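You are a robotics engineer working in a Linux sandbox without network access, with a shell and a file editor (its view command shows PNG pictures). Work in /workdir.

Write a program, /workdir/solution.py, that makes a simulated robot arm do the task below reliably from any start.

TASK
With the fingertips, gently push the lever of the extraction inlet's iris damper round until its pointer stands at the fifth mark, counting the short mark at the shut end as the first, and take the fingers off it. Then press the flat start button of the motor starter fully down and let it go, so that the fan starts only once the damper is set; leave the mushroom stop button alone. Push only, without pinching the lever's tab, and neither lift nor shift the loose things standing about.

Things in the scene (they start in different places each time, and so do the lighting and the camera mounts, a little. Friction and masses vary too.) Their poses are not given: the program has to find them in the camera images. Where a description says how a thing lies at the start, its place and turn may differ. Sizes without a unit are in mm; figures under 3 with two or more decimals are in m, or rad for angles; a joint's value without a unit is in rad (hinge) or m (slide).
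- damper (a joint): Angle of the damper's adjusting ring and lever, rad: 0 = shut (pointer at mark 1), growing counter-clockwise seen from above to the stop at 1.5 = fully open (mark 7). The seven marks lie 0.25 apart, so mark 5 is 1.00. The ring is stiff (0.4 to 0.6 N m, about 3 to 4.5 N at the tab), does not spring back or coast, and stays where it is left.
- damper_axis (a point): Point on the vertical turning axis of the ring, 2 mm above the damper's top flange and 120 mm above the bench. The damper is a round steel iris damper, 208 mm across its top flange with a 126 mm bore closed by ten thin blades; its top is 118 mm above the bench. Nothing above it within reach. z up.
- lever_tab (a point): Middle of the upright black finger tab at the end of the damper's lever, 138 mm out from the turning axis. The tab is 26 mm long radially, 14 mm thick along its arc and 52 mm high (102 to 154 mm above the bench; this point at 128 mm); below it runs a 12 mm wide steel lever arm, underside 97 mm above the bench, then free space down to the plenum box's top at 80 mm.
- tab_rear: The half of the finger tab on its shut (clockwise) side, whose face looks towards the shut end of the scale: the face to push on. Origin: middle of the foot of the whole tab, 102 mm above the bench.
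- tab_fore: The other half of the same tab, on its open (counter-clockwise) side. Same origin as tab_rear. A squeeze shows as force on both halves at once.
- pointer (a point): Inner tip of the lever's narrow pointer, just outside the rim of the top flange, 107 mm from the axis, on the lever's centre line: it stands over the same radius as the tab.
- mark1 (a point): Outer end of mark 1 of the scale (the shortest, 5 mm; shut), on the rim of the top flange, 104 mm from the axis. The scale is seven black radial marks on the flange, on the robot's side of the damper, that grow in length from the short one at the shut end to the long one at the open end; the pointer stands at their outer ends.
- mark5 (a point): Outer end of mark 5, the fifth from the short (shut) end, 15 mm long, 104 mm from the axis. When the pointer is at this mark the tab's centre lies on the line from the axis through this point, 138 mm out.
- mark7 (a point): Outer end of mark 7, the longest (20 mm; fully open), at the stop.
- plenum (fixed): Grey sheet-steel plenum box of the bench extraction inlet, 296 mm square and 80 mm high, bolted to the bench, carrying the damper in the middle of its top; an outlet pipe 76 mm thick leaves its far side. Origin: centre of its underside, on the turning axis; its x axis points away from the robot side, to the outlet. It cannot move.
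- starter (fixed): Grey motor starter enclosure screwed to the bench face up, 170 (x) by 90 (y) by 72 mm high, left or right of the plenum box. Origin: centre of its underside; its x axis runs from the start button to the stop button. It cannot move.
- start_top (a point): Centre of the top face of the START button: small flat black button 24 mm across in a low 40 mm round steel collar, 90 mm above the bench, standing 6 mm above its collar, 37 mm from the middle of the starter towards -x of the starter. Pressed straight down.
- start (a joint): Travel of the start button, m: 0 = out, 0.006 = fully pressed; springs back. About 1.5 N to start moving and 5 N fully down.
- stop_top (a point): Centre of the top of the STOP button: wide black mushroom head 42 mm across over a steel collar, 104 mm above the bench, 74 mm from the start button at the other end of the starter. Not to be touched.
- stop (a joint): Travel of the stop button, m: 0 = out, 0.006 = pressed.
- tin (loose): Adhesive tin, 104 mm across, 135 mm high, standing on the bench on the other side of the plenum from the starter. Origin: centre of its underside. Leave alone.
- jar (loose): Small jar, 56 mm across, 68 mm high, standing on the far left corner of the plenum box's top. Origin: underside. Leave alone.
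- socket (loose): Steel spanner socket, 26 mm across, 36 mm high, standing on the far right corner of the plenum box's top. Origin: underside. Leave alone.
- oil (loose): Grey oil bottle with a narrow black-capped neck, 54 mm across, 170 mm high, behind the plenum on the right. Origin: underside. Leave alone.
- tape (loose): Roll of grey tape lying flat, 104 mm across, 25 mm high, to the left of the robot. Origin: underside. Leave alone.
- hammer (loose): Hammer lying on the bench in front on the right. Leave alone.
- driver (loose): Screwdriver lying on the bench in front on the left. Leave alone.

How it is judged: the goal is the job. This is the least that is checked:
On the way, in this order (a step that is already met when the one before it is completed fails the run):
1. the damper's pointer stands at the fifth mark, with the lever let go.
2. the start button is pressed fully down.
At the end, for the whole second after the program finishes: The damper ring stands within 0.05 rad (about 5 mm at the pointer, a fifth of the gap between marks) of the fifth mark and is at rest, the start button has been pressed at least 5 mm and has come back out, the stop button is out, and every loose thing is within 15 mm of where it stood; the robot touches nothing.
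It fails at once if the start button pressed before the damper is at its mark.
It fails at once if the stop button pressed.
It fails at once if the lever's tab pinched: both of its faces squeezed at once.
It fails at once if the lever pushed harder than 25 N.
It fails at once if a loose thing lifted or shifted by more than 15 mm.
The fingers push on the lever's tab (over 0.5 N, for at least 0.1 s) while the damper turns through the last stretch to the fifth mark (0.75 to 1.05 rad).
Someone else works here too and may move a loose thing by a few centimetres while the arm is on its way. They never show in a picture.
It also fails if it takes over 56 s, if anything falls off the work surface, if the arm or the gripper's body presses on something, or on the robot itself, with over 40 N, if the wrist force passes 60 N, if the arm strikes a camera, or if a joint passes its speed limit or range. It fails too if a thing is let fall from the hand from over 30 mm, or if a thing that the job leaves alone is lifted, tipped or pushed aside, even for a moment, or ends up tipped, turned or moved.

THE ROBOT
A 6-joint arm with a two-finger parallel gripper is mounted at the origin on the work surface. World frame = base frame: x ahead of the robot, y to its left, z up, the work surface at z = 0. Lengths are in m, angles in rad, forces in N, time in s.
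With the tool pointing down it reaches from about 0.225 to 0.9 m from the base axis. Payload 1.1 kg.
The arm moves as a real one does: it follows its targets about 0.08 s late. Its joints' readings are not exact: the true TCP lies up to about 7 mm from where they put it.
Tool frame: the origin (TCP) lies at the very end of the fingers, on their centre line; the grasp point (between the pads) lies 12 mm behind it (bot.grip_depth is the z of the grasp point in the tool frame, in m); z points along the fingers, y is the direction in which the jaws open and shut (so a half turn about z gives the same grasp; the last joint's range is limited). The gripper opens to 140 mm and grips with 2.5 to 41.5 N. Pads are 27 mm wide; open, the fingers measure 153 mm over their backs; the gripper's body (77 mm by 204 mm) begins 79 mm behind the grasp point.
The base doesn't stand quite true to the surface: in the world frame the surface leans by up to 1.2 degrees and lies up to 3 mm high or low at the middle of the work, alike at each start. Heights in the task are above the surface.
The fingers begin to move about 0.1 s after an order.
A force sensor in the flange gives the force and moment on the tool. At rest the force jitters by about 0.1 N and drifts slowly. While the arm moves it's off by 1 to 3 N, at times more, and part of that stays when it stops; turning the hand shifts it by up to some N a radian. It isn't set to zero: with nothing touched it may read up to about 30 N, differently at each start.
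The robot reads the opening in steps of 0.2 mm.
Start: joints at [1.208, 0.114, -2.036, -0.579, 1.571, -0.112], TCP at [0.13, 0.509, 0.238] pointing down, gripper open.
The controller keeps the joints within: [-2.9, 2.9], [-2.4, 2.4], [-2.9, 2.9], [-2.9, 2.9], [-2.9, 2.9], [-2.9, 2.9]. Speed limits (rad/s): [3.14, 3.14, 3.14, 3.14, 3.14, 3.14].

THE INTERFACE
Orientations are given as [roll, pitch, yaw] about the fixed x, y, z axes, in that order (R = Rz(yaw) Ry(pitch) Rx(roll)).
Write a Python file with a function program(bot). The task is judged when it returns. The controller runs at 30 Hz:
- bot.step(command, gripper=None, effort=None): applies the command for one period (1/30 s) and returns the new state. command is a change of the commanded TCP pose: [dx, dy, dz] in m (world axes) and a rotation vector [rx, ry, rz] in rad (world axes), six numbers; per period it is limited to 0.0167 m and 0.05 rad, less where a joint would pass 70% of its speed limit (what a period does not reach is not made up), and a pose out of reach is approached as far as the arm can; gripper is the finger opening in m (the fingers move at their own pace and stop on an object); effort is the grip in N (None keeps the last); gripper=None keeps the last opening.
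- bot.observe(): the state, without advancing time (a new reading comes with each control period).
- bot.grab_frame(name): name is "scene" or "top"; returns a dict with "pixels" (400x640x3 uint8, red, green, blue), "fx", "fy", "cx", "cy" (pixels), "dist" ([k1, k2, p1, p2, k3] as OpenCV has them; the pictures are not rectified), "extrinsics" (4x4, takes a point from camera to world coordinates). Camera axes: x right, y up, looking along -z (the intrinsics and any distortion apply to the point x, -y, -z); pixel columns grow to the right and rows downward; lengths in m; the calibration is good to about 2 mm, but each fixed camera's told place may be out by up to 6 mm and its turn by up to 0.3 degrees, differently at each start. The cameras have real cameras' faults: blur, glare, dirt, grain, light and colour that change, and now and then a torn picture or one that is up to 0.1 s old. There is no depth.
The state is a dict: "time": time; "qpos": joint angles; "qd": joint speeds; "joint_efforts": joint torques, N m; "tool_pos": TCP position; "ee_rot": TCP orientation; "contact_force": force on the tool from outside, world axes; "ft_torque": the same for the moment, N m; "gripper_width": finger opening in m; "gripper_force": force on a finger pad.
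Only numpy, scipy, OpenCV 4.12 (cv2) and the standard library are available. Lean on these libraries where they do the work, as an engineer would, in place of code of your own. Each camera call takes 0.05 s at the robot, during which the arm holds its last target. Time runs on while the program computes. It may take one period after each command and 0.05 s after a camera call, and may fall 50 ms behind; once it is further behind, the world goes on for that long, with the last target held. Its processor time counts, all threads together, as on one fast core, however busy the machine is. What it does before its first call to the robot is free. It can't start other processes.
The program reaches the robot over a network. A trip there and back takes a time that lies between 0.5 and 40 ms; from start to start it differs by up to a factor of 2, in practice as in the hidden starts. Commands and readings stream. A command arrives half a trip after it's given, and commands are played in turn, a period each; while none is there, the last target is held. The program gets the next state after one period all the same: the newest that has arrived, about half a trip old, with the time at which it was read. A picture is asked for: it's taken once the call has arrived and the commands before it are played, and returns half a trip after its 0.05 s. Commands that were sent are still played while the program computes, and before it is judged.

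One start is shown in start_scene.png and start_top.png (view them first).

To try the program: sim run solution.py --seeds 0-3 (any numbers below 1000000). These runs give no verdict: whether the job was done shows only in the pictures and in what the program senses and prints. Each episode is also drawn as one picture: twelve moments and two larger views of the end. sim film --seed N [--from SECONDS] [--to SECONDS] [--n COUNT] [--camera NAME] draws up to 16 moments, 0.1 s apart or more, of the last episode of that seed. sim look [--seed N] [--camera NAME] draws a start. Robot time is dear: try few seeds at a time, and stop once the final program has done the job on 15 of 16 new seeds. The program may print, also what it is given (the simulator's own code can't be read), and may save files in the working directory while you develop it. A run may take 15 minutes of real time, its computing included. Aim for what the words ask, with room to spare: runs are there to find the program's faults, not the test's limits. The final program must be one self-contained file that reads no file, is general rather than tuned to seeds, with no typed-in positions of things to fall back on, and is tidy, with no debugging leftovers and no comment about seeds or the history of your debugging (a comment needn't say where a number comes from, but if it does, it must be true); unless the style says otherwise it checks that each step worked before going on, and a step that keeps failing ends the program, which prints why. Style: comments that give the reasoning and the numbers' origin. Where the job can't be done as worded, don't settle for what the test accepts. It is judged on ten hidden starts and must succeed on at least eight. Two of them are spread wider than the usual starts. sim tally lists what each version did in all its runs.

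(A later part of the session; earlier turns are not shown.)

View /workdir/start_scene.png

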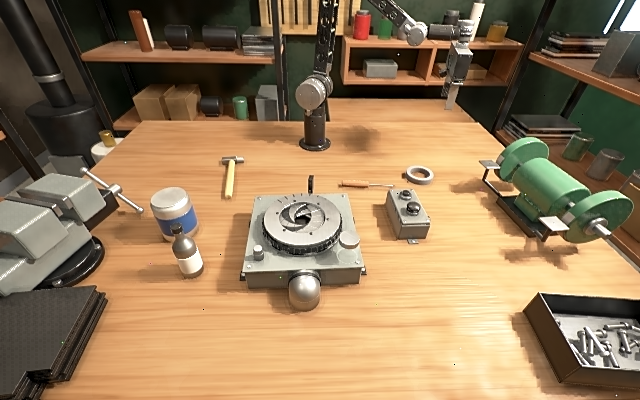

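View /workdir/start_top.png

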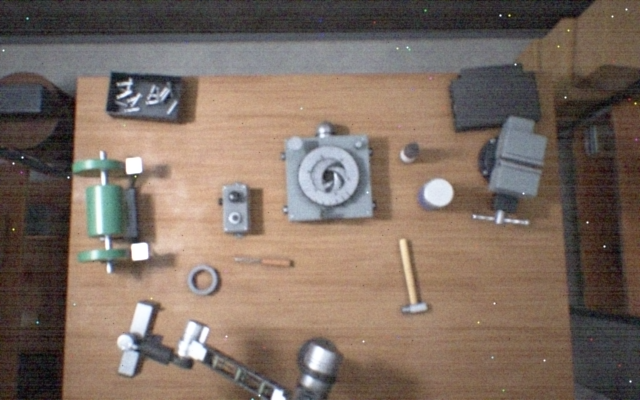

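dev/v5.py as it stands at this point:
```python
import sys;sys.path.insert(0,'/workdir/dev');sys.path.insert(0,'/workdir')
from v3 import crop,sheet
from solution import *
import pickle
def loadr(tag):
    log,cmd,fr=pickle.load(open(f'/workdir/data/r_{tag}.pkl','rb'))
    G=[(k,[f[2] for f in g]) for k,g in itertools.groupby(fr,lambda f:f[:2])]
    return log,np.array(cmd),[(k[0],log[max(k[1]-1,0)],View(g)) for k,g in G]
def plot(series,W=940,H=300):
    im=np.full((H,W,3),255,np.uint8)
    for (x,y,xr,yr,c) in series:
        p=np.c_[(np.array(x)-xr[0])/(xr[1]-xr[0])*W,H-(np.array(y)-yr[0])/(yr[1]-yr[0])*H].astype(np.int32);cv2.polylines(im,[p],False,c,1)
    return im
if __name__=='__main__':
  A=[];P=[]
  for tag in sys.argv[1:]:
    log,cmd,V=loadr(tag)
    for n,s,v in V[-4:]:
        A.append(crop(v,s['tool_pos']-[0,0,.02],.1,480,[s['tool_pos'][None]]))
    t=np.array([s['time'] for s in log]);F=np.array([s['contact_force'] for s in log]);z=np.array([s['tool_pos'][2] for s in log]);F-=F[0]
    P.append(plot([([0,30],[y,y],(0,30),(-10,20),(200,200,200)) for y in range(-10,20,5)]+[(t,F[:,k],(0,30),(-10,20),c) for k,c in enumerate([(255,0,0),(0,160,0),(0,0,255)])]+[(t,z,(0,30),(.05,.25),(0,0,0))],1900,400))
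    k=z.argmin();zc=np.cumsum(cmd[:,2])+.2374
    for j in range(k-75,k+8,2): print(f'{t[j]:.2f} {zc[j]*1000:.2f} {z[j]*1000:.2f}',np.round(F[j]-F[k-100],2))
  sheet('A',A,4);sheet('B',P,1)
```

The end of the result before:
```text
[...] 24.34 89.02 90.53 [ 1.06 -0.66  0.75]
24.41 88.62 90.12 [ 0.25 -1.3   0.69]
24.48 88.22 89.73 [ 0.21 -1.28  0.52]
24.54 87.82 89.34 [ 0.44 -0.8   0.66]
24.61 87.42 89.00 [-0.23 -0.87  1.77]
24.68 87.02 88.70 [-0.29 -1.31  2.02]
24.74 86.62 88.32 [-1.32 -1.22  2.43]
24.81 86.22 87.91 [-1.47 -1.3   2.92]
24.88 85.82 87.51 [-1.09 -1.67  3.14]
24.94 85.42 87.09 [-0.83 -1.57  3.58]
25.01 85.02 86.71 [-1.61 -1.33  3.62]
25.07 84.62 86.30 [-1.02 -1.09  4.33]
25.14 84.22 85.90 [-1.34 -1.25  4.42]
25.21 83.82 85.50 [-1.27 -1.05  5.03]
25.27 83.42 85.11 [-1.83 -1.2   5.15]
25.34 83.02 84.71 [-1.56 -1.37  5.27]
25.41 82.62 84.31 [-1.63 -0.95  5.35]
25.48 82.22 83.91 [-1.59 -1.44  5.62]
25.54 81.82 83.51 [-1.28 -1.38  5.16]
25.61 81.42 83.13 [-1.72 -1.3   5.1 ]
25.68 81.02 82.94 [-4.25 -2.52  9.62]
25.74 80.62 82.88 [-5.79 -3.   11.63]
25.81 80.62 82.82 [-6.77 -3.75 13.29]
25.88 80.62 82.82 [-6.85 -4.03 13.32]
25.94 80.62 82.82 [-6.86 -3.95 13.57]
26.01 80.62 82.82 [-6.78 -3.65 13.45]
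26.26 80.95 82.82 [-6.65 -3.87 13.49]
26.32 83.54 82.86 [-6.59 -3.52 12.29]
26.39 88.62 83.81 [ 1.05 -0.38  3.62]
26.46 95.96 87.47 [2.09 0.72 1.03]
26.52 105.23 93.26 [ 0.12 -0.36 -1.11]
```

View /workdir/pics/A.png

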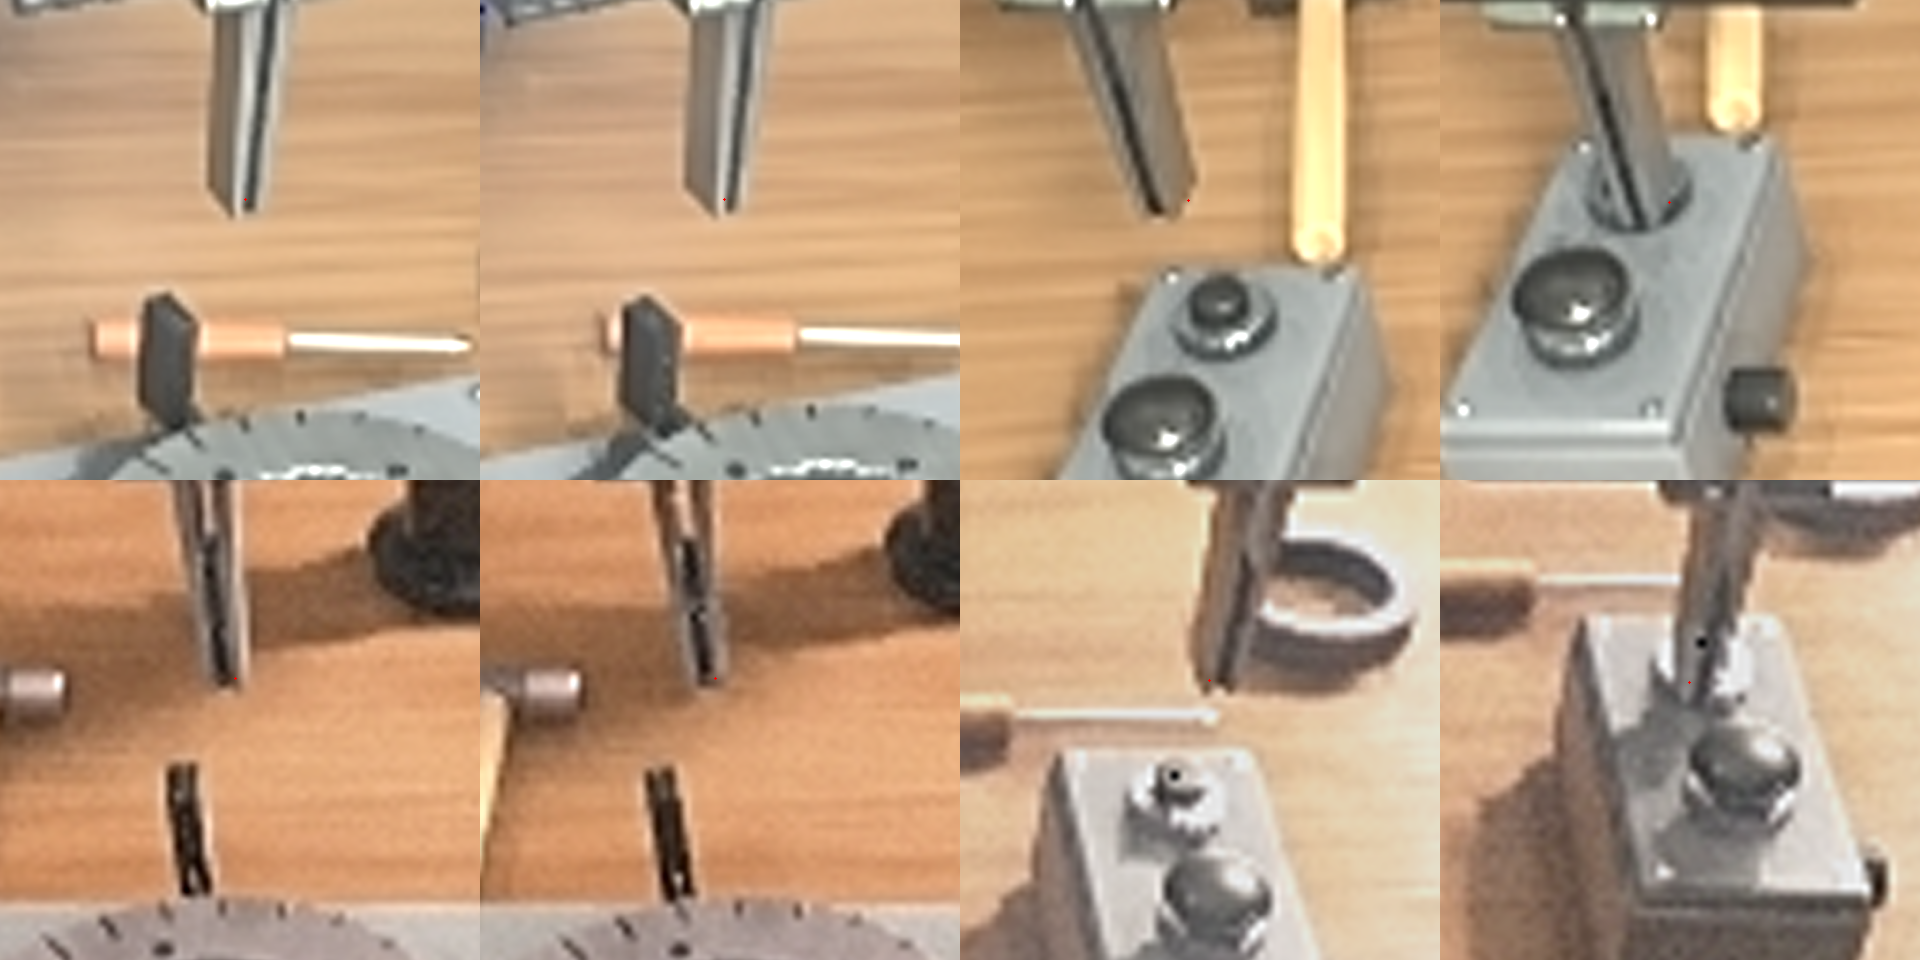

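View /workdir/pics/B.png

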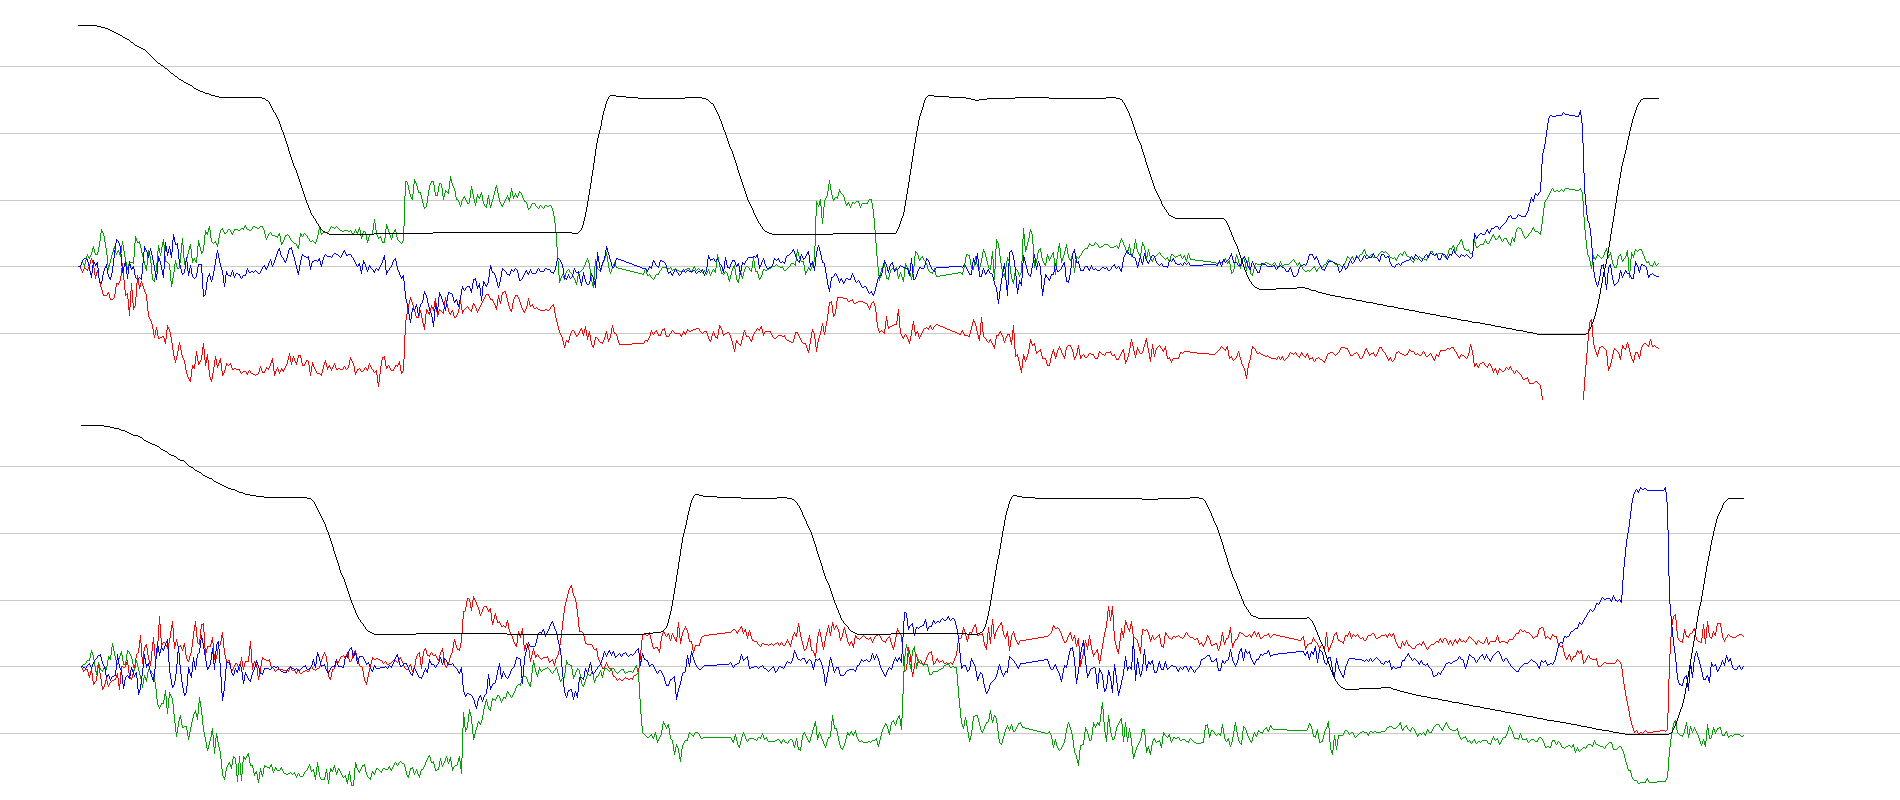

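```bash
cd /workdir; cat > dev/v6.py <<'E'
import sys;sys.path.insert(0,'/workdir/dev')
from v5 import *
def outline(view,solid):
    hull = cv2.convexHull(view.project(solid).astype(np.float32), clockwise=False)[:, 0]
    loop = np.vstack([hull, hull[:1]])
    run = np.r_[0, np.cumsum(np.linalg.norm(np.diff(loop, axis=0), axis=1))]
    at = np.linspace(0, run[-1], 80, endpoint=False)
    return segments(np.column_stack([np.interp(at, run, axis) for axis in loop.T]))
def sight(scene,before,pose,mode):
    wedge = np.vstack([corners((FINGER_WIDTH, FINGER_THICKNESS + 2 * FINGER_FLARE * z), z) for z in (0, .05)])
    wedge = place(wedge, pose[[0, 1, 3]]) + [0, 0, pose[2]]
    o=outline(scene,wedge);tip=scene.project(pose[:3]);
    top=scene.project(wedge[4:])[:,1].max()
    o=o[o[:,:,1].max(1)>top]
    al=o[:,1]-o[:,0];w=1+2*(al[:,0]**2/(al**2).sum(1))
    ch=scene.log-before.log;ch-=np.median(ch,axis=(0,1))
    D=np.linalg.norm(ch,axis=2)
    def sc(s):
        if mode==0: st=np.linalg.norm(scene.across(ch,o+s),axis=1)
        else: st=scene.across(D,o+s)
        return np.average(st/(abs(st)+.4),weights=w)
    s,score=maximise(sc,(0,0),(.5,.5),(12,12))
    return s,score,o+s
A=[]
for tag in sys.argv[1:]:
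    log,cmd,V=loadr(tag)
    for n,s,v in V[2:-1]:
      for mode in(0,1):
        p=np.r_[s['tool_pos'],s['ee_rot'][2]];sh,sc,o=sight(v,V[0][2],p,mode);print(tag,mode,sh.round(2),round(sc,2))
        A.append(crop(v,s['tool_pos']+[0,0,.01],.05,320,[o,s['tool_pos'][None]]))
sheet('A',A,6)
E
python3 dev/v6.py 8cd68b f9c840
```

View /workdir/pics/A.png

```text
8cd68b 0 [-2.51 -0.95] 0.52
8cd68b 1 [-0.97 -0.53] 0.3
8cd68b 0 [-2.48 -0.92] 0.51
8cd68b 1 [-3.04 -1.42] 0.27
8cd68b 0 [-1.96 -0.88] 0.57
8cd68b 1 [-1.93 -0.92] 0.56
f9c840 0 [-0.15 -6.19] 0.61
f9c840 1 [-0.15 -1.38] 0.51
f9c840 0 [-0.09 -2.64] 0.55
f9c840 1 [-0.19 -3.78] 0.4
f9c840 0 [ 0.25 -5.04] 0.56
f9c840 1 [-0.32 -1.55] 0.51
```

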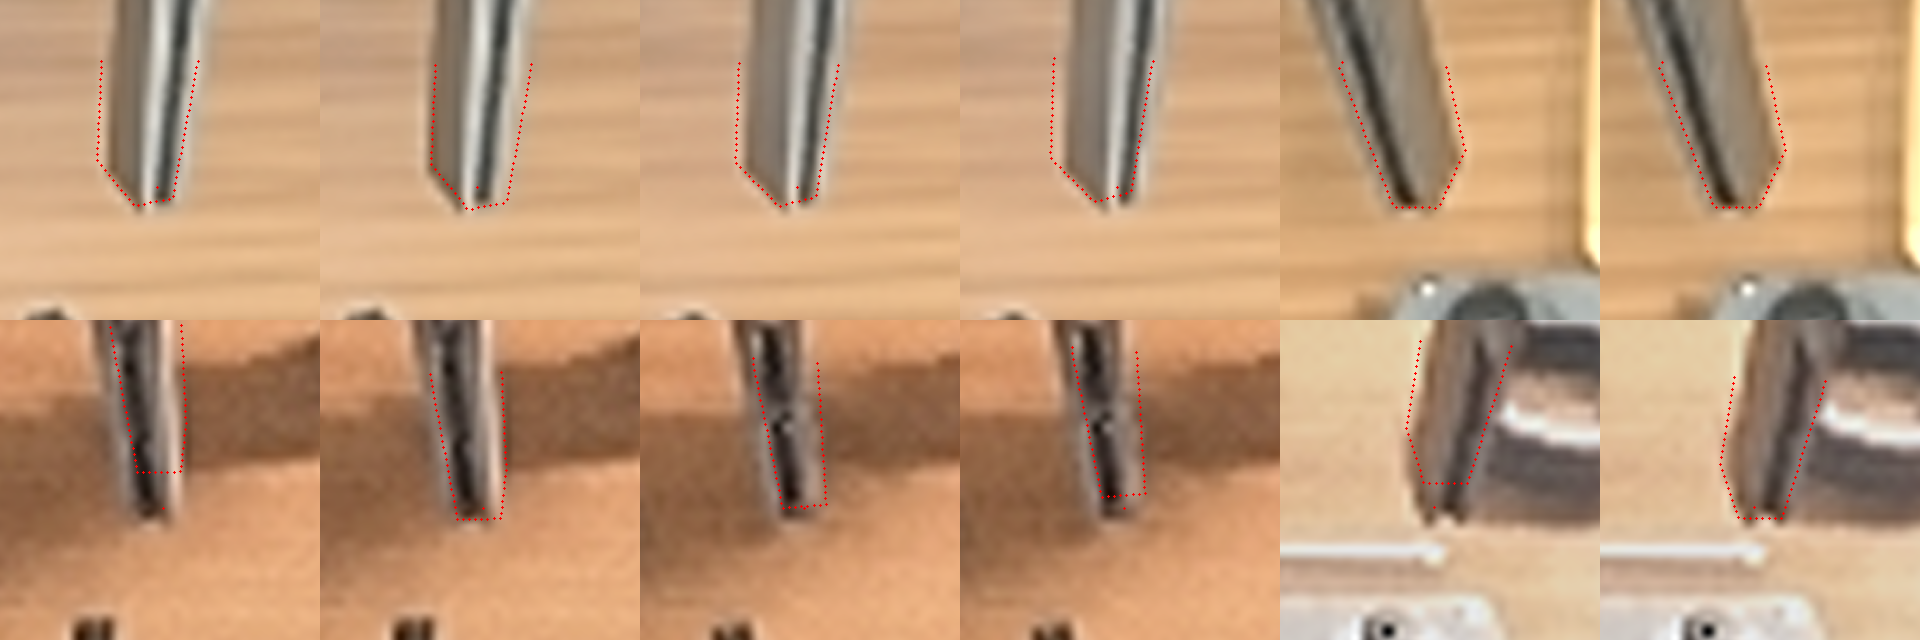

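```bash
cd /workdir; cat > dev/v6.py <<'E'
import sys;sys.path.insert(0,'/workdir/dev')
from v5 import *
def sight(scene,pose):
    heights=np.arange(-0.0115,0.035,0.001)
    seam=np.column_stack([np.full_like(heights,FINGER_WIDTH/2),0*heights,pose[2]+heights])
    lines=scene.project(place(seam+np.array([[0,-.005,0],[0,0,0],[0,.005,0]])[:,None],pose[[0,1,3]]))
    w=(heights>0)/np.sum(heights>0)+np.sign(heights)*(abs(heights)<.012)/12
    def sc(s):
        l,m,r=scene.sample(scene.tone,lines+s)
        return w@np.maximum(np.minimum(l,r)-m,0)/2
    s,score=maximise(sc,(0,0),(.5,.5),(12,12))
    alt=max(sc(np.array([a,b])) for a in np.arange(-6,6,.5) for b in np.arange(-6,6,.5) if abs(a-s[0])>2 or abs(b-s[1])>3)
    return s,score,alt,lines[1][heights>0]+s
A=[]
for tag in sys.argv[1:]:
    log,cmd,V=loadr(tag)
    for n,s,v in V[2:-1]:
        p=np.r_[s['tool_pos'],s['ee_rot'][2]];sh,sc,alt,o=sight(v,p);print(tag,sh.round(2),round(sc,2),round(alt,2))
        A.append(crop(v,s['tool_pos']+[0,0,.01],.05,320,[o[::4],s['tool_pos'][None]]))
sheet('A',A,6)
E
python3 dev/v6.py 8cd68b f9c840
```

View /workdir/pics/A.png

```text
8cd68b [-1.5 -1. ] 0.44 0.23
8cd68b [-1.59 -1.12] 0.38 0.2
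8cd68b [-2.94 -1.22] 0.46 0.22
f9c840 [-1.38 -2.96] 0.53 0.29
f9c840 [-1.34 -2.29] 0.56 0.24
f9c840 [ 0.53 -2.66] 0.31 0.13
```

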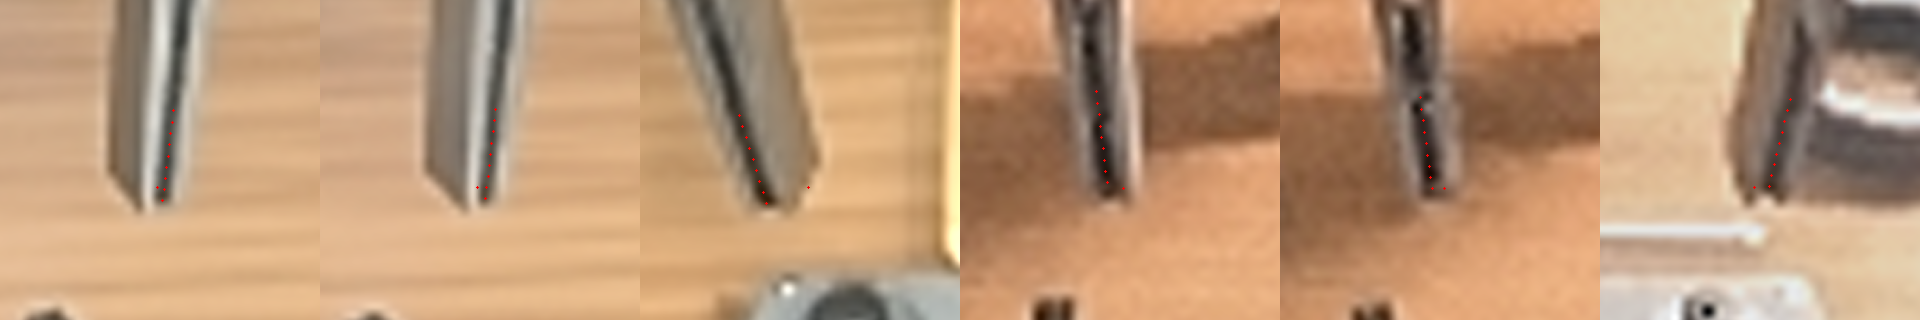

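```bash
cd /workdir; cat > dev/src.py <<'E'
"""Set the iris damper to its fifth mark, then press the starter's START button.

Plan
  1. Find the plenum and the starter in the top camera, fit their known shapes
     in the sharper scene camera, and read the damper's scale there.
  2. Push the tab with the back of the shut fingers (which cannot pinch it), in
     strokes.  After each stroke the hand lifts clear and the lever is read
     against the scale in the same camera, so camera and arm errors cancel.
  3. Sight the fingertips over the START button, press it down to its stop, and
     confirm the length of the stroke with the force sensor.

Units are m, rad, N and s.  Sizes are from the task description unless a comment
says otherwise.  A thing's pose is (x, y, yaw); the hand's is (x, y, z, yaw).
"""
import itertools

import cv2
import numpy as np
from scipy import optimize

cv2.setNumThreads(1)  # processor time counts for all threads together

# Damper.  Lever angles are counted from the shut end, as on the scale.
PLENUM_SIZE, PLENUM_Z = (0.296, 0.296), 0.080
FLANGE_R, BORE_R, FLANGE_Z = 0.104, 0.063, 0.118
MARK_ANGLES = 0.25 * np.arange(7)
MARK_LENGTHS = np.linspace(0.005, 0.020, 7)
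GOAL = MARK_ANGLES[4]
TAB_R, TAB_LENGTH, TAB_THICKNESS, TAB_Z = 0.138, 0.026, 0.014, (0.102, 0.154)
SHUT_BEARING = np.pi - MARK_ANGLES[3]  # pictures show the middle mark on the plenum's -x axis

# Starter, in its own frame.
STARTER_SIZE, STARTER_Z = (0.170, 0.090), 0.072
START_X, START_R, START_Z = -0.037, 0.012, 0.090
COLLAR_R, COLLAR_Z = 0.020, 0.084
STOP_X, STOP_R, STOP_Z = 0.037, 0.021, 0.104
START_TRAVEL, START_PRELOAD, START_FULL_FORCE = 0.006, 1.5, 5.0

# Shut fingers: 27 mm wide and 153 - 140 mm thick at the tips.  Estimated from
# close-up pictures: each back flares by 4.5 mm in 80 mm, and the dark pads end
# 2 mm short of the tips.
FINGER_WIDTH, FINGER_THICKNESS, FINGER_FLARE, PAD_INSET = 0.027, 0.013, 0.055, 0.002

# Fingertip heights.
CLEAR_Z = 0.200  # 30 mm over the tallest loose thing, the oil bottle
PUSH_Z = 0.132   # 14 mm over the flange, covering the top 22 mm of the tab
SIGHT_Z = 0.140  # high enough over the starter to be seen against the bench

RATE = 30
GRIP = 20.0  # mid-range; only keeps the fingers together
TRAVEL_SPEED, LIFT_SPEED, LOWER_SPEED, PUSH_SPEED = 0.22, 0.12, 0.06, 0.035  # mean speeds
TURN_SPEED = 0.8     # rad/s, a quarter of the joints' limit
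PRESS_SPEED = 0.006  # the arm's lag then carries it under 1 mm past the button's stop

BUMP_FORCE = 8.0   # well above the 1 to 3 N the sensor is off by in motion
PUSH_FORCE = 17.0  # the ring needs 4.5 N at most, the sensor drifts as the hand turns; 25 N fails
PRESS_FORCE = 9.0  # the 5 N of a fully pressed button, plus the sensor's error

LEVER_TOLERANCE = 0.02  # the task allows 0.05; the rest is left for the reading's error
WORST_LEAD = 0.13       # 18 mm at the tab: the scene camera's and the arm's stated errors added up
MAX_STROKES = 5         # two are normal; five still leave time to press the button

# Lowest accepted match scores, each well under what true matches gave in trials.
MIN_DAMPER_SCORE, MIN_SCALE_CONTRAST, MIN_TAB_SCORE = 0.35, 0.04, 0.2
MIN_STARTER_SCORE, MIN_STARTER_MARGIN, MIN_SEAM_SCORE = 0.75, 0.08, 0.12


class Failure(Exception):
    """A step did not work."""


def retried(action):
    """Glare and torn pictures pass, so a failed reading gets two more tries."""
    for _ in range(2):
        try:
            return action()
        except Failure as why:
            print(f"{why}; looking again")
    return action()


# ---------------------------------------------------------------- geometry

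def place(points, pose):
    """Points given in a thing's own frame, in the world."""
    c, s = np.cos(pose[2]), np.sin(pose[2])
    return np.asarray(points) @ [[c, s, 0], [-s, c, 0], [0, 0, 1]] + [pose[0], pose[1], 0]


def polar(radius, angle, z):
    return np.stack(np.broadcast_arrays(radius * np.cos(angle), radius * np.sin(angle), z), -1)


def segments(loop):
    """A closed polyline as an array of (start, end) pairs."""
    return np.stack([loop, np.roll(loop, -1, axis=0)], 1)


def circle(x, radius, z, count):
    return segments(polar(radius, np.arange(count) * 2 * np.pi / count, z) + [x, 0, 0])


def corners(size, z):
    return np.array([[i * size[0] / 2, j * size[1] / 2, z]
                     for i, j in ((-1, -1), (1, -1), (1, 1), (-1, 1))])


def rectangle(size, z, step):
    return segments(np.vstack([np.linspace(a, b, int(np.linalg.norm(b - a) / step), endpoint=False)
                               for a, b in segments(corners(size, z))]))


def lever_frame(damper, angle):
    """Pose on the damper's axis whose x axis runs out along a lever standing at `angle`."""
    return damper + [0, 0, SHUT_BEARING + angle]


def within_reach(x, y):
    return (np.hypot(x, y) > 0.225) & (np.hypot(x, y) < 0.9)


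def maximise(score, guess, steps, reach):
    """Best point and score on the grid guess +- reach * steps, polished by Nelder-Mead."""
    guess, steps = np.asarray(guess, float), np.asarray(steps, float)

    def cost(k):
        return -score(guess + steps * k)

    k = np.array(min(itertools.product(*(range(-n, n + 1) for n in reach)), key=cost), float)
    simplex = np.vstack([k, k + 0.5 * np.eye(len(k))])
    best = optimize.minimize(cost, k, method="Nelder-Mead",
                             options=dict(initial_simplex=simplex, xatol=0.03, fatol=np.inf))
    return guess + steps * best.x, -best.fun


# ------------------------------------------------------------------ vision

def saturate(step):
    """Squash brightness steps into -1..1, so that a few glints cannot outvote an outline."""
    return step / (abs(step) + 0.4)


class View:
    """A still picture from one camera, with its calibration."""

    def __init__(self, frames):
        # The mean of each pixel's middle values drops torn pictures and averages out grain.
        stack = np.sort([f["pixels"] for f in frames], axis=0)
        trim = len(frames) // 3
        self.rgb = stack[trim:len(frames) - trim].mean(0, dtype=np.float32)
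        f = frames[0]
        self.K = np.array([[f["fx"], 0, f["cx"]], [0, f["fy"], f["cy"]], [0, 0, 1]])
        if np.any(f["dist"]):
            self.rgb = cv2.undistort(self.rgb, self.K, np.asarray(f["dist"], float))
        extrinsics = np.asarray(f["extrinsics"])
        self.origin = extrinsics[:3, 3]
        self.axes = extrinsics[:3, :3] * [1, -1, -1]  # OpenCV's camera axes
        # On a log scale an edge is as strong in shadow as in light; the offset
        # keeps the grain in black areas from counting.
        self.log = np.log(cv2.GaussianBlur(self.rgb, (0, 0), 0.6) + 20)
        self.tone = self.log.mean(2)

    def project(self, points):
        p = (points - self.origin) @ self.axes @ self.K.T
        return p[..., :2] / p[..., 2:]

    def point_at(self, pixel, z):
        """Where the line of sight through a pixel reaches height z."""
        ray = self.axes @ np.linalg.solve(self.K, [*pixel, 1])
        return self.origin + ray * (z - self.origin[2]) / ray[2]

    @staticmethod
    def sample(image, pixels):
        pixels = np.asarray(pixels, np.float32)
        values = cv2.remap(image, pixels.reshape(-1, pixels.shape[-2], 2), None, cv2.INTER_CUBIC,
                           borderMode=cv2.BORDER_REPLICATE)
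        return values.reshape(pixels.shape[:-1] + image.shape[2:])

    def across(self, image, ends):
        """Right side minus left side of each pixel segment, one pixel away from it."""
        along = ends[:, 1] - ends[:, 0]
        normal = along[:, ::-1] * [-1, 1] / np.linalg.norm(along, axis=1, keepdims=True)
        right, left = self.sample(image, ends.mean(1) + [normal, -normal])
        return right - left

    def fit_edges(self, edges, guess, steps, reach):
        """The pose that lays a thing's edges on the strongest colour steps, and its score."""
        def score(pose):
            step = self.across(self.log, self.project(place(edges, pose)))
            return saturate(np.linalg.norm(step, axis=1)).mean()

        return maximise(score, guess, steps, reach)

    def dark_outline(self, solid):
        """How much darker it is just inside a convex solid's outline than just outside."""
        hull = cv2.convexHull(self.project(solid).astype(np.float32), clockwise=False)[:, 0]
        loop = np.vstack([hull, hull[:1]])
        run = np.r_[0, np.cumsum(np.linalg.norm(np.diff(loop, axis=0), axis=1))]
        at = np.linspace(0, run[-1], 80, endpoint=False)
        outline = np.column_stack([np.interp(at, run, axis) for axis in loop.T])
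        return -saturate(self.across(self.tone, segments(outline))).mean()


def grey_boxes(top, size, z, yaws, allowed, count):
    """The likeliest rough poses of a grey box on the orange wood, among the allowed places."""
    cell, band = 0.006, 0.02
    x, y = np.meshgrid(np.arange(0.1, 1.05, cell), np.arange(-0.7, 0.7, cell), indexing="ij")
    greyness = top.log[..., 2] - top.log[..., 0]
    plan = top.sample(greyness, top.project(np.stack([x, y, np.full_like(x, z)], -1)))
    n = int((np.hypot(*size) / 2 + band) / cell) + 1
    grid = cell * np.moveaxis(np.mgrid[-n:n + 1, -n:n + 1, :1], 0, -1)[:, :, 0]
    scores = []
    for yaw in yaws:
        outside = (abs(place(grid, (0, 0, -yaw))[..., :2]) - np.array(size) / 2).max(-1)
        box, bench = (outside < 0) & (outside > -2 * band), (outside > 0) & (outside < band)
        scores.append(cv2.filter2D(plan, -1, box / box.sum() - bench / bench.sum()))
    best, turn = np.where(allowed(x, y), np.max(scores, 0), -np.inf), np.argmax(scores, 0)
    poses = []
    for _ in range(count):
        i = np.unravel_index(best.argmax(), best.shape)
        poses.append(np.array([x[i], y[i], yaws[turn[i]]]))
        best[np.hypot(x - x[i], y - y[i]) < 0.06] = -np.inf
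    return poses


def scale_contrast(scene, damper):
    """How much darker the seven marks are than the flange 6 mm to either side of them."""
    radius, angle = np.array([(FLANGE_R - inward, a) for a, length in zip(MARK_ANGLES, MARK_LENGTHS)
                              for inward in np.arange(0.003, length - 0.0005, 0.001)]).T
    points = polar(radius, SHUT_BEARING + angle + [[-0.06], [0], [0.06]], FLANGE_Z)
    before, on, after = scene.sample(scene.tone, scene.project(place(points, damper)))
    return np.mean((before + after) / 2 - on)


def find_damper(scene, top):
    """The damper's pose as the scene camera has it, and as the top camera has it."""
    rim = circle(0, FLANGE_R, FLANGE_Z, 72)
    rim[rim[..., 0] > 0, 2] -= 0.003  # on the scene camera's side the flange's lower edge shows
    edges = np.vstack([rectangle(PLENUM_SIZE, PLENUM_Z, 0.012), rim, circle(0, BORE_R, FLANGE_Z, 24)])
    rough, = grey_boxes(top, PLENUM_SIZE, PLENUM_Z, np.radians(np.arange(-45, 45, 4)), within_reach, 1)
    from_top, _ = top.fit_edges(edges, rough, (0.004, 0.004, 0.03), (3, 3, 1))
    # The two cameras' stated errors can add up to about 30 mm.
    outline, score = scene.fit_edges(edges, from_top, (0.004, 0.003, 0.03), (8, 9, 0))
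    # A square outline leaves quarter turns open; the marks settle that, and refine the turn.
    yaws = outline[2] + np.add.outer([-np.pi / 2, 0, np.pi / 2], np.linspace(-0.04, 0.04, 41))
    damper = max((np.r_[outline[:2], yaw] for yaw in yaws[abs(yaws) < np.pi / 2]),
                 key=lambda pose: scale_contrast(scene, pose))
    contrast = scale_contrast(scene, damper)
    trace("damper", pose=damper, above=from_top, score=score, contrast=contrast, dyaw=damper[2] - outline[2])
    if score < MIN_DAMPER_SCORE or contrast < MIN_SCALE_CONTRAST:
        raise Failure(f"damper not recognised (outline {score:.2f}, scale {contrast:.2f})")
    return damper, from_top


def button_score(top, starter):
    """High if START shows as a dark spot in a light ring and STOP as a wide dark disc."""
    def ring(x, radius, z):
        return top.sample(top.tone, top.project(place(circle(x, radius, z, 16)[:, 0], starter))).mean()

    darker = ring(START_X, 0.017, COLLAR_Z) - np.array([ring(START_X, 0.004, START_Z),
                                                        ring(STOP_X, 0.013, STOP_Z)])
    return np.clip(darker, -0.2, 0.2).mean()


def find_start_button(scene, top, damper, damper_from_top):
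    """The START button's top as the scene camera has it, and as the top camera has it."""
    edges = np.vstack([rectangle(STARTER_SIZE, STARTER_Z, 0.008),
                       circle(START_X, START_R, START_Z, 16),
                       circle(START_X, COLLAR_R, COLLAR_Z, 12),
                       circle(STOP_X, STOP_R, STOP_Z - 0.004, 24)])  # the domed head's rim

    def beside_plenum(x, y):
        apart = np.hypot(x - damper_from_top[0], y - damper_from_top[1])
        return within_reach(x, y) & (apart > (PLENUM_SIZE[1] + STARTER_SIZE[1]) / 2 - 0.01)

    # Other grey things stand about, and either end could be START: try them all in both cameras.
    camera_gap = np.r_[(damper - damper_from_top)[:2], 0]
    boxes = grey_boxes(top, STARTER_SIZE, STARTER_Z, np.radians(np.arange(-90, 90, 8)), beside_plenum, 4)
    fits = []
    for rough, turn in itertools.product(boxes, (0, np.pi)):
        from_top, top_score = top.fit_edges(edges, rough + [0, 0, turn], (0.004, 0.004, 0.06), (2, 2, 1))
        starter, score = scene.fit_edges(edges, from_top + camera_gap, (0.004, 0.003, 0.06), (4, 3, 0))
        fits.append((score + top_score + button_score(top, from_top), starter, from_top))
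    fits.sort(key=lambda fit: -fit[0])
    (score, *poses), runner_up = fits[0], fits[1][0]
    trace("starter", pose=poses[0], above=poses[1], scores=np.array([f[0] for f in fits[:3]]))
    if score < MIN_STARTER_SCORE or score - runner_up < MIN_STARTER_MARGIN:
        raise Failure(f"START button not recognised (score {score:.2f}, next best {runner_up:.2f})")
    return [place([START_X, 0, START_Z], pose) for pose in poses]


def read_lever(scene, damper, low, high):
    """The lever's angle on the scale, between low and high, from the black tab's outline."""
    tab = np.vstack([corners((TAB_LENGTH, TAB_THICKNESS), z) for z in TAB_Z]) + [TAB_R, 0, 0]
    (angle,), score = maximise(lambda a: scene.dark_outline(place(tab, lever_frame(damper, a[0]))),
                               [(low + high) / 2], [0.01], [round((high - low) / 0.02)])
    trace("lever", angle=angle, score=score)
    if score < MIN_TAB_SCORE:
        raise Failure(f"lever's tab not recognised (score {score:.2f})")
    return angle


def sight_fingers(scene, hand):
    """Pixels by which the fingertips appear away from where the arm's readings put them.

    The steel fingers mirror the bench, so the dark seam of their shut pads is
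    used: its line gives the sideways place, and its lower end the height.
    """
    def pixels(sideways, heights):
        points = np.stack(np.broadcast_arrays(FINGER_WIDTH / 2, sideways, hand[2] + PAD_INSET + heights), -1)
        return scene.project(place(points, hand[[0, 1, 3]]))

    seam = pixels([[-0.005], [0], [0.005]], np.linspace(0.003, 0.030, 14))
    end = pixels(0, np.array([-0.004, 0.004]))

    def score(shift):
        left, middle, right = scene.sample(scene.tone, seam + shift)
        beyond, inside = scene.sample(scene.tone, end + shift)
        return (2 * saturate(np.minimum(left, right) - middle).mean() + saturate(beyond - inside)) / 3

    shift, best = maximise(score, (0, 0), (0.5, 0.5), (12, 12))  # 6 pixels are about 18 mm
    trace("fingers", shift=shift, score=best)
    if best < MIN_SEAM_SCORE:
        raise Failure(f"fingertips not recognised (score {best:.2f})")
    return shift


# ------------------------------------------------------------------ motion

class Arm:
    """Moves the hand, shut and pointing down."""

    def __init__(self, bot):
        self.bot = bot
        self.state = bot.observe()
        self.target = self.pose

    @property
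    def pose(self):
        return np.r_[self.state["tool_pos"], self.state["ee_rot"][2]]

    @property
    def force(self):
        return np.asarray(self.state["contact_force"])

    def look(self, camera, count=6):
        return View([self.bot.grab_frame(camera) for _ in range(count)])

    def step(self, target):
        dx, dy, dz, turn = target - self.target
        self.state = self.bot.step([dx, dy, dz, 0, 0, turn], gripper=0.0, effort=GRIP)
        self.target = target

    def rest(self, seconds):
        """Hold still.  Returns the mean force once settled, since the sensor has no zero."""
        forces = []
        for _ in range(round(seconds * RATE)):
            self.step(self.target)
            forces.append(self.force)
        return np.mean(forces[len(forces) // 2:], axis=0)

    def follow(self, path, seconds, force_limit=None):
        """Ease along path(0..1).  Stops and returns False if the force changes by force_limit."""
        zero = self.rest(0.2) if force_limit else None
        for t in np.linspace(0, 1, round(seconds * RATE) + 1)[1:]:
            self.step(path((1 - np.cos(np.pi * t)) / 2))
            if force_limit and np.linalg.norm(self.force - zero) > force_limit:
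                return False
        return True

    def move(self, goal, speed, force_limit=None):
        start, change = self.target, goal - self.target
        seconds = max(np.linalg.norm(change[:3]) / speed, abs(change[3]) / TURN_SPEED, 0.4)
        return self.follow(lambda u: start + u * change, seconds, force_limit)

    def to_height(self, z, speed, force_limit=None):
        return self.move(np.r_[self.target[:2], z, self.target[3]], speed, force_limit)

    def rise(self):
        if self.target[2] < CLEAR_Z - 0.001:
            self.to_height(CLEAR_Z, LIFT_SPEED)

    def travel(self, goal):
        """Cross over at a height that clears everything, and check the arrival."""
        self.rise()
        self.move(np.r_[goal[:2], CLEAR_Z, goal[3]], TRAVEL_SPEED)
        self.rest(0.25)
        miss = np.linalg.norm((self.pose - self.target)[:3])
        if miss > 0.008:
            raise Failure(f"the arm stopped {1000 * miss:.0f} mm from its target")


# ---------------------------------------------------------------- the task

def survey(arm):
    """Everything is found before moving, while the arm hides nothing."""
    scene, top = arm.look("scene", 9), arm.look("top")
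    damper, damper_from_top = find_damper(scene, top)
    angle = read_lever(scene, damper, MARK_ANGLES[0] - 0.05, MARK_ANGLES[-1] + 0.05)
    return damper, angle, find_start_button(scene, top, damper, damper_from_top)


def push_lever(arm, damper, start, end):
    """One stroke along the tab's arc.  Returns False if an unexpected force cut it short.

    `start` and `end` are the lever angles at which the fingers would just touch the tab.
    """
    side = np.sign(end - start)
    standoff = (TAB_THICKNESS + FINGER_THICKNESS) / 2 + FINGER_FLARE * (TAB_Z[1] - PUSH_Z)

    def hand(angle):
        # The hand turns with the lever, so a finger's flat back stays square to the tab.
        frame = lever_frame(damper, angle)
        return np.r_[place([TAB_R, -side * standoff, PUSH_Z], frame), frame[2] - np.pi]

    arm.travel(hand(start))
    whole = arm.to_height(PUSH_Z, LOWER_SPEED, BUMP_FORCE)
    if whole:
        seconds = max(abs(end - start) * TAB_R / PUSH_SPEED, 1.0)
        whole = arm.follow(lambda u: hand(start + u * (end - start)), seconds, PUSH_FORCE)
        if whole:
            arm.rest(0.3)  # let the lagging arm finish the stroke
        # Back off by 10 mm first, so that rising cannot drag the tab.
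        reached = arm.target[3] + np.pi - lever_frame(damper, 0)[2]
        arm.move(hand(reached - side * 0.01 / TAB_R), LOWER_SPEED)
    arm.rise()
    arm.rest(0.2)
    return whole


def set_damper(arm, damper, angle):
    """Push the lever from `angle` to the fifth mark, leaving the hand clear of it."""
    # Camera and arm errors make the lever end up some `lead` beyond the angle a stroke is
    # aimed at.  The first stroke allows for the worst case, so it starts well behind the tab
    # and stops short; it also measures the lead for the next.
    lead, doubt = 0.0, WORST_LEAD
    for _ in range(MAX_STROKES):
        side = 1 if angle < GOAL else -1
        start, end = angle - lead - side * (doubt + 0.09), GOAL - lead - side * doubt
        whole = push_lever(arm, damper, start, end)
        low, high = min(angle, GOAL) - 0.1, max(angle, GOAL) + 0.1
        angle = retried(lambda: read_lever(arm.look("scene"), damper, low, high))
        print(f"lever at {angle:.3f} rad" + ("" if whole else " (stroke cut short by the force guard)"))
        if abs(angle - GOAL) < LEVER_TOLERANCE:
            return
        if whole:
            lead, doubt = angle - end, 0.0
    raise Failure(f"the lever stands at {angle:.3f} rad after {MAX_STROKES} strokes")


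def felt_stroke(heights, forces):
    """Travel from first touch to the lowest point, by fitting the button's spring to the forces."""
    above = heights - heights.min()
    use = (above > 0.0007) & (above < 2 * START_TRAVEL)  # leaves out the steep rise at the stop
    if use.sum() < 10:
        return 0.0

    def misfit(stroke):
        pressed = stroke - above[use]
        spring = START_PRELOAD + (START_FULL_FORCE - START_PRELOAD) * pressed / START_TRAVEL
        return np.var(forces[use] - np.where(pressed > 0, spring, 0))

    return min(np.arange(0, 1.5 * START_TRAVEL, 0.0001), key=misfit)


def press_down(arm, aim):
    """Press straight down at `aim` until something stops the fingers; returns the stroke felt."""
    # Heights may be out by 15 mm: the arm's error and the bench's lean together.
    if not arm.move(np.r_[aim[:2], START_Z + 0.018, arm.target[3]], LOWER_SPEED, BUMP_FORCE):
        return 0.0
    zero = arm.rest(0.4)[2]
    record = []
    while arm.force[2] - zero < PRESS_FORCE:
        if arm.target[2] < COLLAR_Z - 0.018:
            return 0.0
        arm.step(arm.target - [0, 0, PRESS_SPEED / RATE, 0])
        record.append((arm.pose[2], arm.force[2]))
    arm.rest(0.3)
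    record.append((arm.pose[2], arm.force[2]))
    arm.look("scene", 3)  # trace
    return felt_stroke(*np.array(record).T)


def press_start(arm, button, button_from_top, camera):
    """Press START to its stop and let it go."""
    # Facing the camera shows it the pads' seam, and lays the tips' long side along the
    # line of sight, where the aim is least sure.  The tips stay over 35 mm from STOP.
    towards = camera - button
    arm.travel(np.r_[button, np.arctan2(towards[1], towards[0])])
    if not arm.to_height(SIGHT_Z, LOWER_SPEED, 2 * BUMP_FORCE):
        raise Failure("the hand met something above the starter")
    arm.rest(0.3)

    def sighted_aim():
        scene = arm.look("scene")
        return scene.point_at(scene.project(button) - sight_fingers(scene, arm.pose), START_Z)

    # The cameras' mean is the coarser aim (it leaves the arm's error in), so it comes second.
    aims = [(button + button_from_top) / 2] * 2
    try:
        aims[0] = retried(sighted_aim)
    except Failure as why:
        print(f"{why}; aiming by the cameras alone")
    trace("aim", button=button, aim=aims[0], above=button_from_top)
    for aim in aims:
        stroke = press_down(arm, aim)
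        arm.to_height(SIGHT_Z, LOWER_SPEED)
        print(f"START stroke felt: {1000 * stroke:.1f} mm")
        if stroke > START_TRAVEL - 0.0007:  # the fit is good to about half a millimetre
            return
    raise Failure("the START button's full stroke was not felt")


def program(bot):
    arm = Arm(bot)
    try:
        damper, angle, (button, button_from_top) = retried(lambda: survey(arm))
        set_damper(arm, damper, angle)
        press_start(arm, button, button_from_top, np.asarray(bot.grab_frame("scene")["extrinsics"])[:3, 3])
        print("done: damper at the fifth mark, START pressed and let go")
    except Failure as why:
        print(f"stopped: {why}")
    arm.rise()
    arm.rest(0.3)
E
cat > dev/build.sh <<'E'
cd /workdir
grep -v -e '^ *trace(' -e '# trace$' dev/src.py > solution.py
cat dev/src.py dev/wrap.py > dev/run.py
E
cat >> dev/wrap.py <<'E'
def trace(n, **k):
    print(n, *[f"{a}={np.round(np.float64(b), 4)}" for a, b in k.items()])
E
sh dev/build.sh; sim run dev/run.py --seeds 2-5
```

```text
seed 2: ran (29.01 s, 0.51 s of it while the program computed)
  peaks (forces smoothed over 0.04 s; joint_speed as a share of its limit): {'wrist_N': 13.74, 'joint_speed': 0.33}
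  printed:
    damper pose=[ 0.6387 -0.0617 -0.2184] above=[ 0.6446 -0.0671 -0.2259] score=0.5864 contrast=0.2343 dyaw=0.006
    lever angle=0.3558 score=0.627
    starter pose=[ 0.5556 -0.3898 -0.2524] above=[ 0.5567 -0.3951 -0.2578] scores=[1.0312 0.6453 0.4759]
    lever angle=0.8482 score=0.5967
    lever at 0.848 rad
    lever angle=1.0022 score=0.6651
    lever at 1.002 rad
    fingers shift=[ 0.354  -1.5789] score=0.6191
    aim button=[ 0.5198 -0.3806  0.09  ] aim=[ 0.5274 -0.3797  0.09  ] above=[ 0.5209 -0.3857  0.09  ]
    START stroke felt: 6.2 mm
    done: damper at the fifth mark, START pressed and let go
    tag fa99d3 t 27.6917
seed 3: ran (28.27 s, 0.33 s of it while the program computed)
  peaks (forces smoothed over 0.04 s; joint_speed as a share of its limit): {'wrist_N': 13.23, 'joint_speed': 0.36}
  printed:
    damper pose=[ 0.5926 -0.0375 -0.2467] above=[ 0.5902 -0.0442 -0.2607] score=0.5661 contrast=0.1958 dyaw=0.014
    lever angle=0.435 score=0.5147
    starter pose=[ 0.4633 -0.3625 -0.5009] above=[ 0.4554 -0.3688 -0.4774] scores=[1.1077 0.7016 0.6495]
    lever angle=0.8719 score=0.605
    lever at 0.872 rad
    lever angle=1.0014 score=0.6544
    lever at 1.001 rad
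    fingers shift=[-1.2506 -1.2234] score=0.6183
    aim button=[ 0.4309 -0.3448  0.09  ] aim=[ 0.4379 -0.3393  0.09  ] above=[ 0.4226 -0.3518  0.09  ]
    START stroke felt: 6.2 mm
    done: damper at the fifth mark, START pressed and let go
    tag 1185d1 t 26.9667
seed 4: ran (29.12 s, 0.29 s of it while the program computed)
  peaks (forces smoothed over 0.04 s; joint_speed as a share of its limit): {'wrist_N': 13.51, 'joint_speed': 0.42}
  printed:
    damper pose=[ 0.6647 -0.0322 -0.5094] above=[ 0.6703 -0.0292 -0.5258] score=0.5365 contrast=0.2417 dyaw=0.008
    lever angle=0.3961 score=0.6267
    starter pose=[ 0.4673 -0.3578 -0.4923] above=[ 0.4701 -0.3475 -0.476 ] scores=[1.0351 0.6434 0.6262]
    lever angle=0.9012 score=0.568
    lever at 0.901 rad
    lever angle=1.0084 score=0.5489
    lever at 1.008 rad
    fingers shift=[-2.0037 -4.0055] score=0.6339
    aim button=[ 0.4347 -0.3403  0.09  ] aim=[ 0.4569 -0.3289  0.09  ] above=[ 0.4372 -0.3305  0.09  ]
    START stroke felt: 6.2 mm
    done: damper at the fifth mark, START pressed and let go
    tag 8e1503 t 27.8167
seed 5: ran (29.02 s, 0.24 s of it while the program computed)
  peaks (forces smoothed over 0.04 s; joint_speed as a share of its limit): {'wrist_N': 15.05, 'joint_speed': 0.47}
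  printed:
    damper pose=[5.885e-01 3.000e-04 9.130e-02] above=[0.5877 0.003  0.0828] score=0.5573 contrast=0.298 dyaw=0.0
    lever angle=0.1873 score=0.5793
    starter pose=[ 0.3931  0.2875 -0.0215] above=[ 0.3913  0.2909 -0.0387] scores=[1.119  0.7802 0.5206]
    lever angle=0.8952 score=0.6544
    lever at 0.895 rad
    lever angle=1.0121 score=0.6534
    lever at 1.012 rad
    fingers shift=[-0.7812 -1.4219] score=0.5918
    aim button=[0.3561 0.2883 0.09  ] aim=[0.3651 0.2888 0.09  ] above=[0.3543 0.2923 0.09  ]
    START stroke felt: 6.1 mm
    done: damper at the fifth mark, START pressed and let go
    tag b57d48 t 27.7083
seed 2 drawn, picture: /workdir/pics/film_15_2.png
seed 3 drawn, picture: /workdir/pics/film_15_3.png
seed 4 drawn, picture: /workdir/pics/film_15_4.png
seed 5 drawn, picture: /workdir/pics/film_15_5.png
4 run
```

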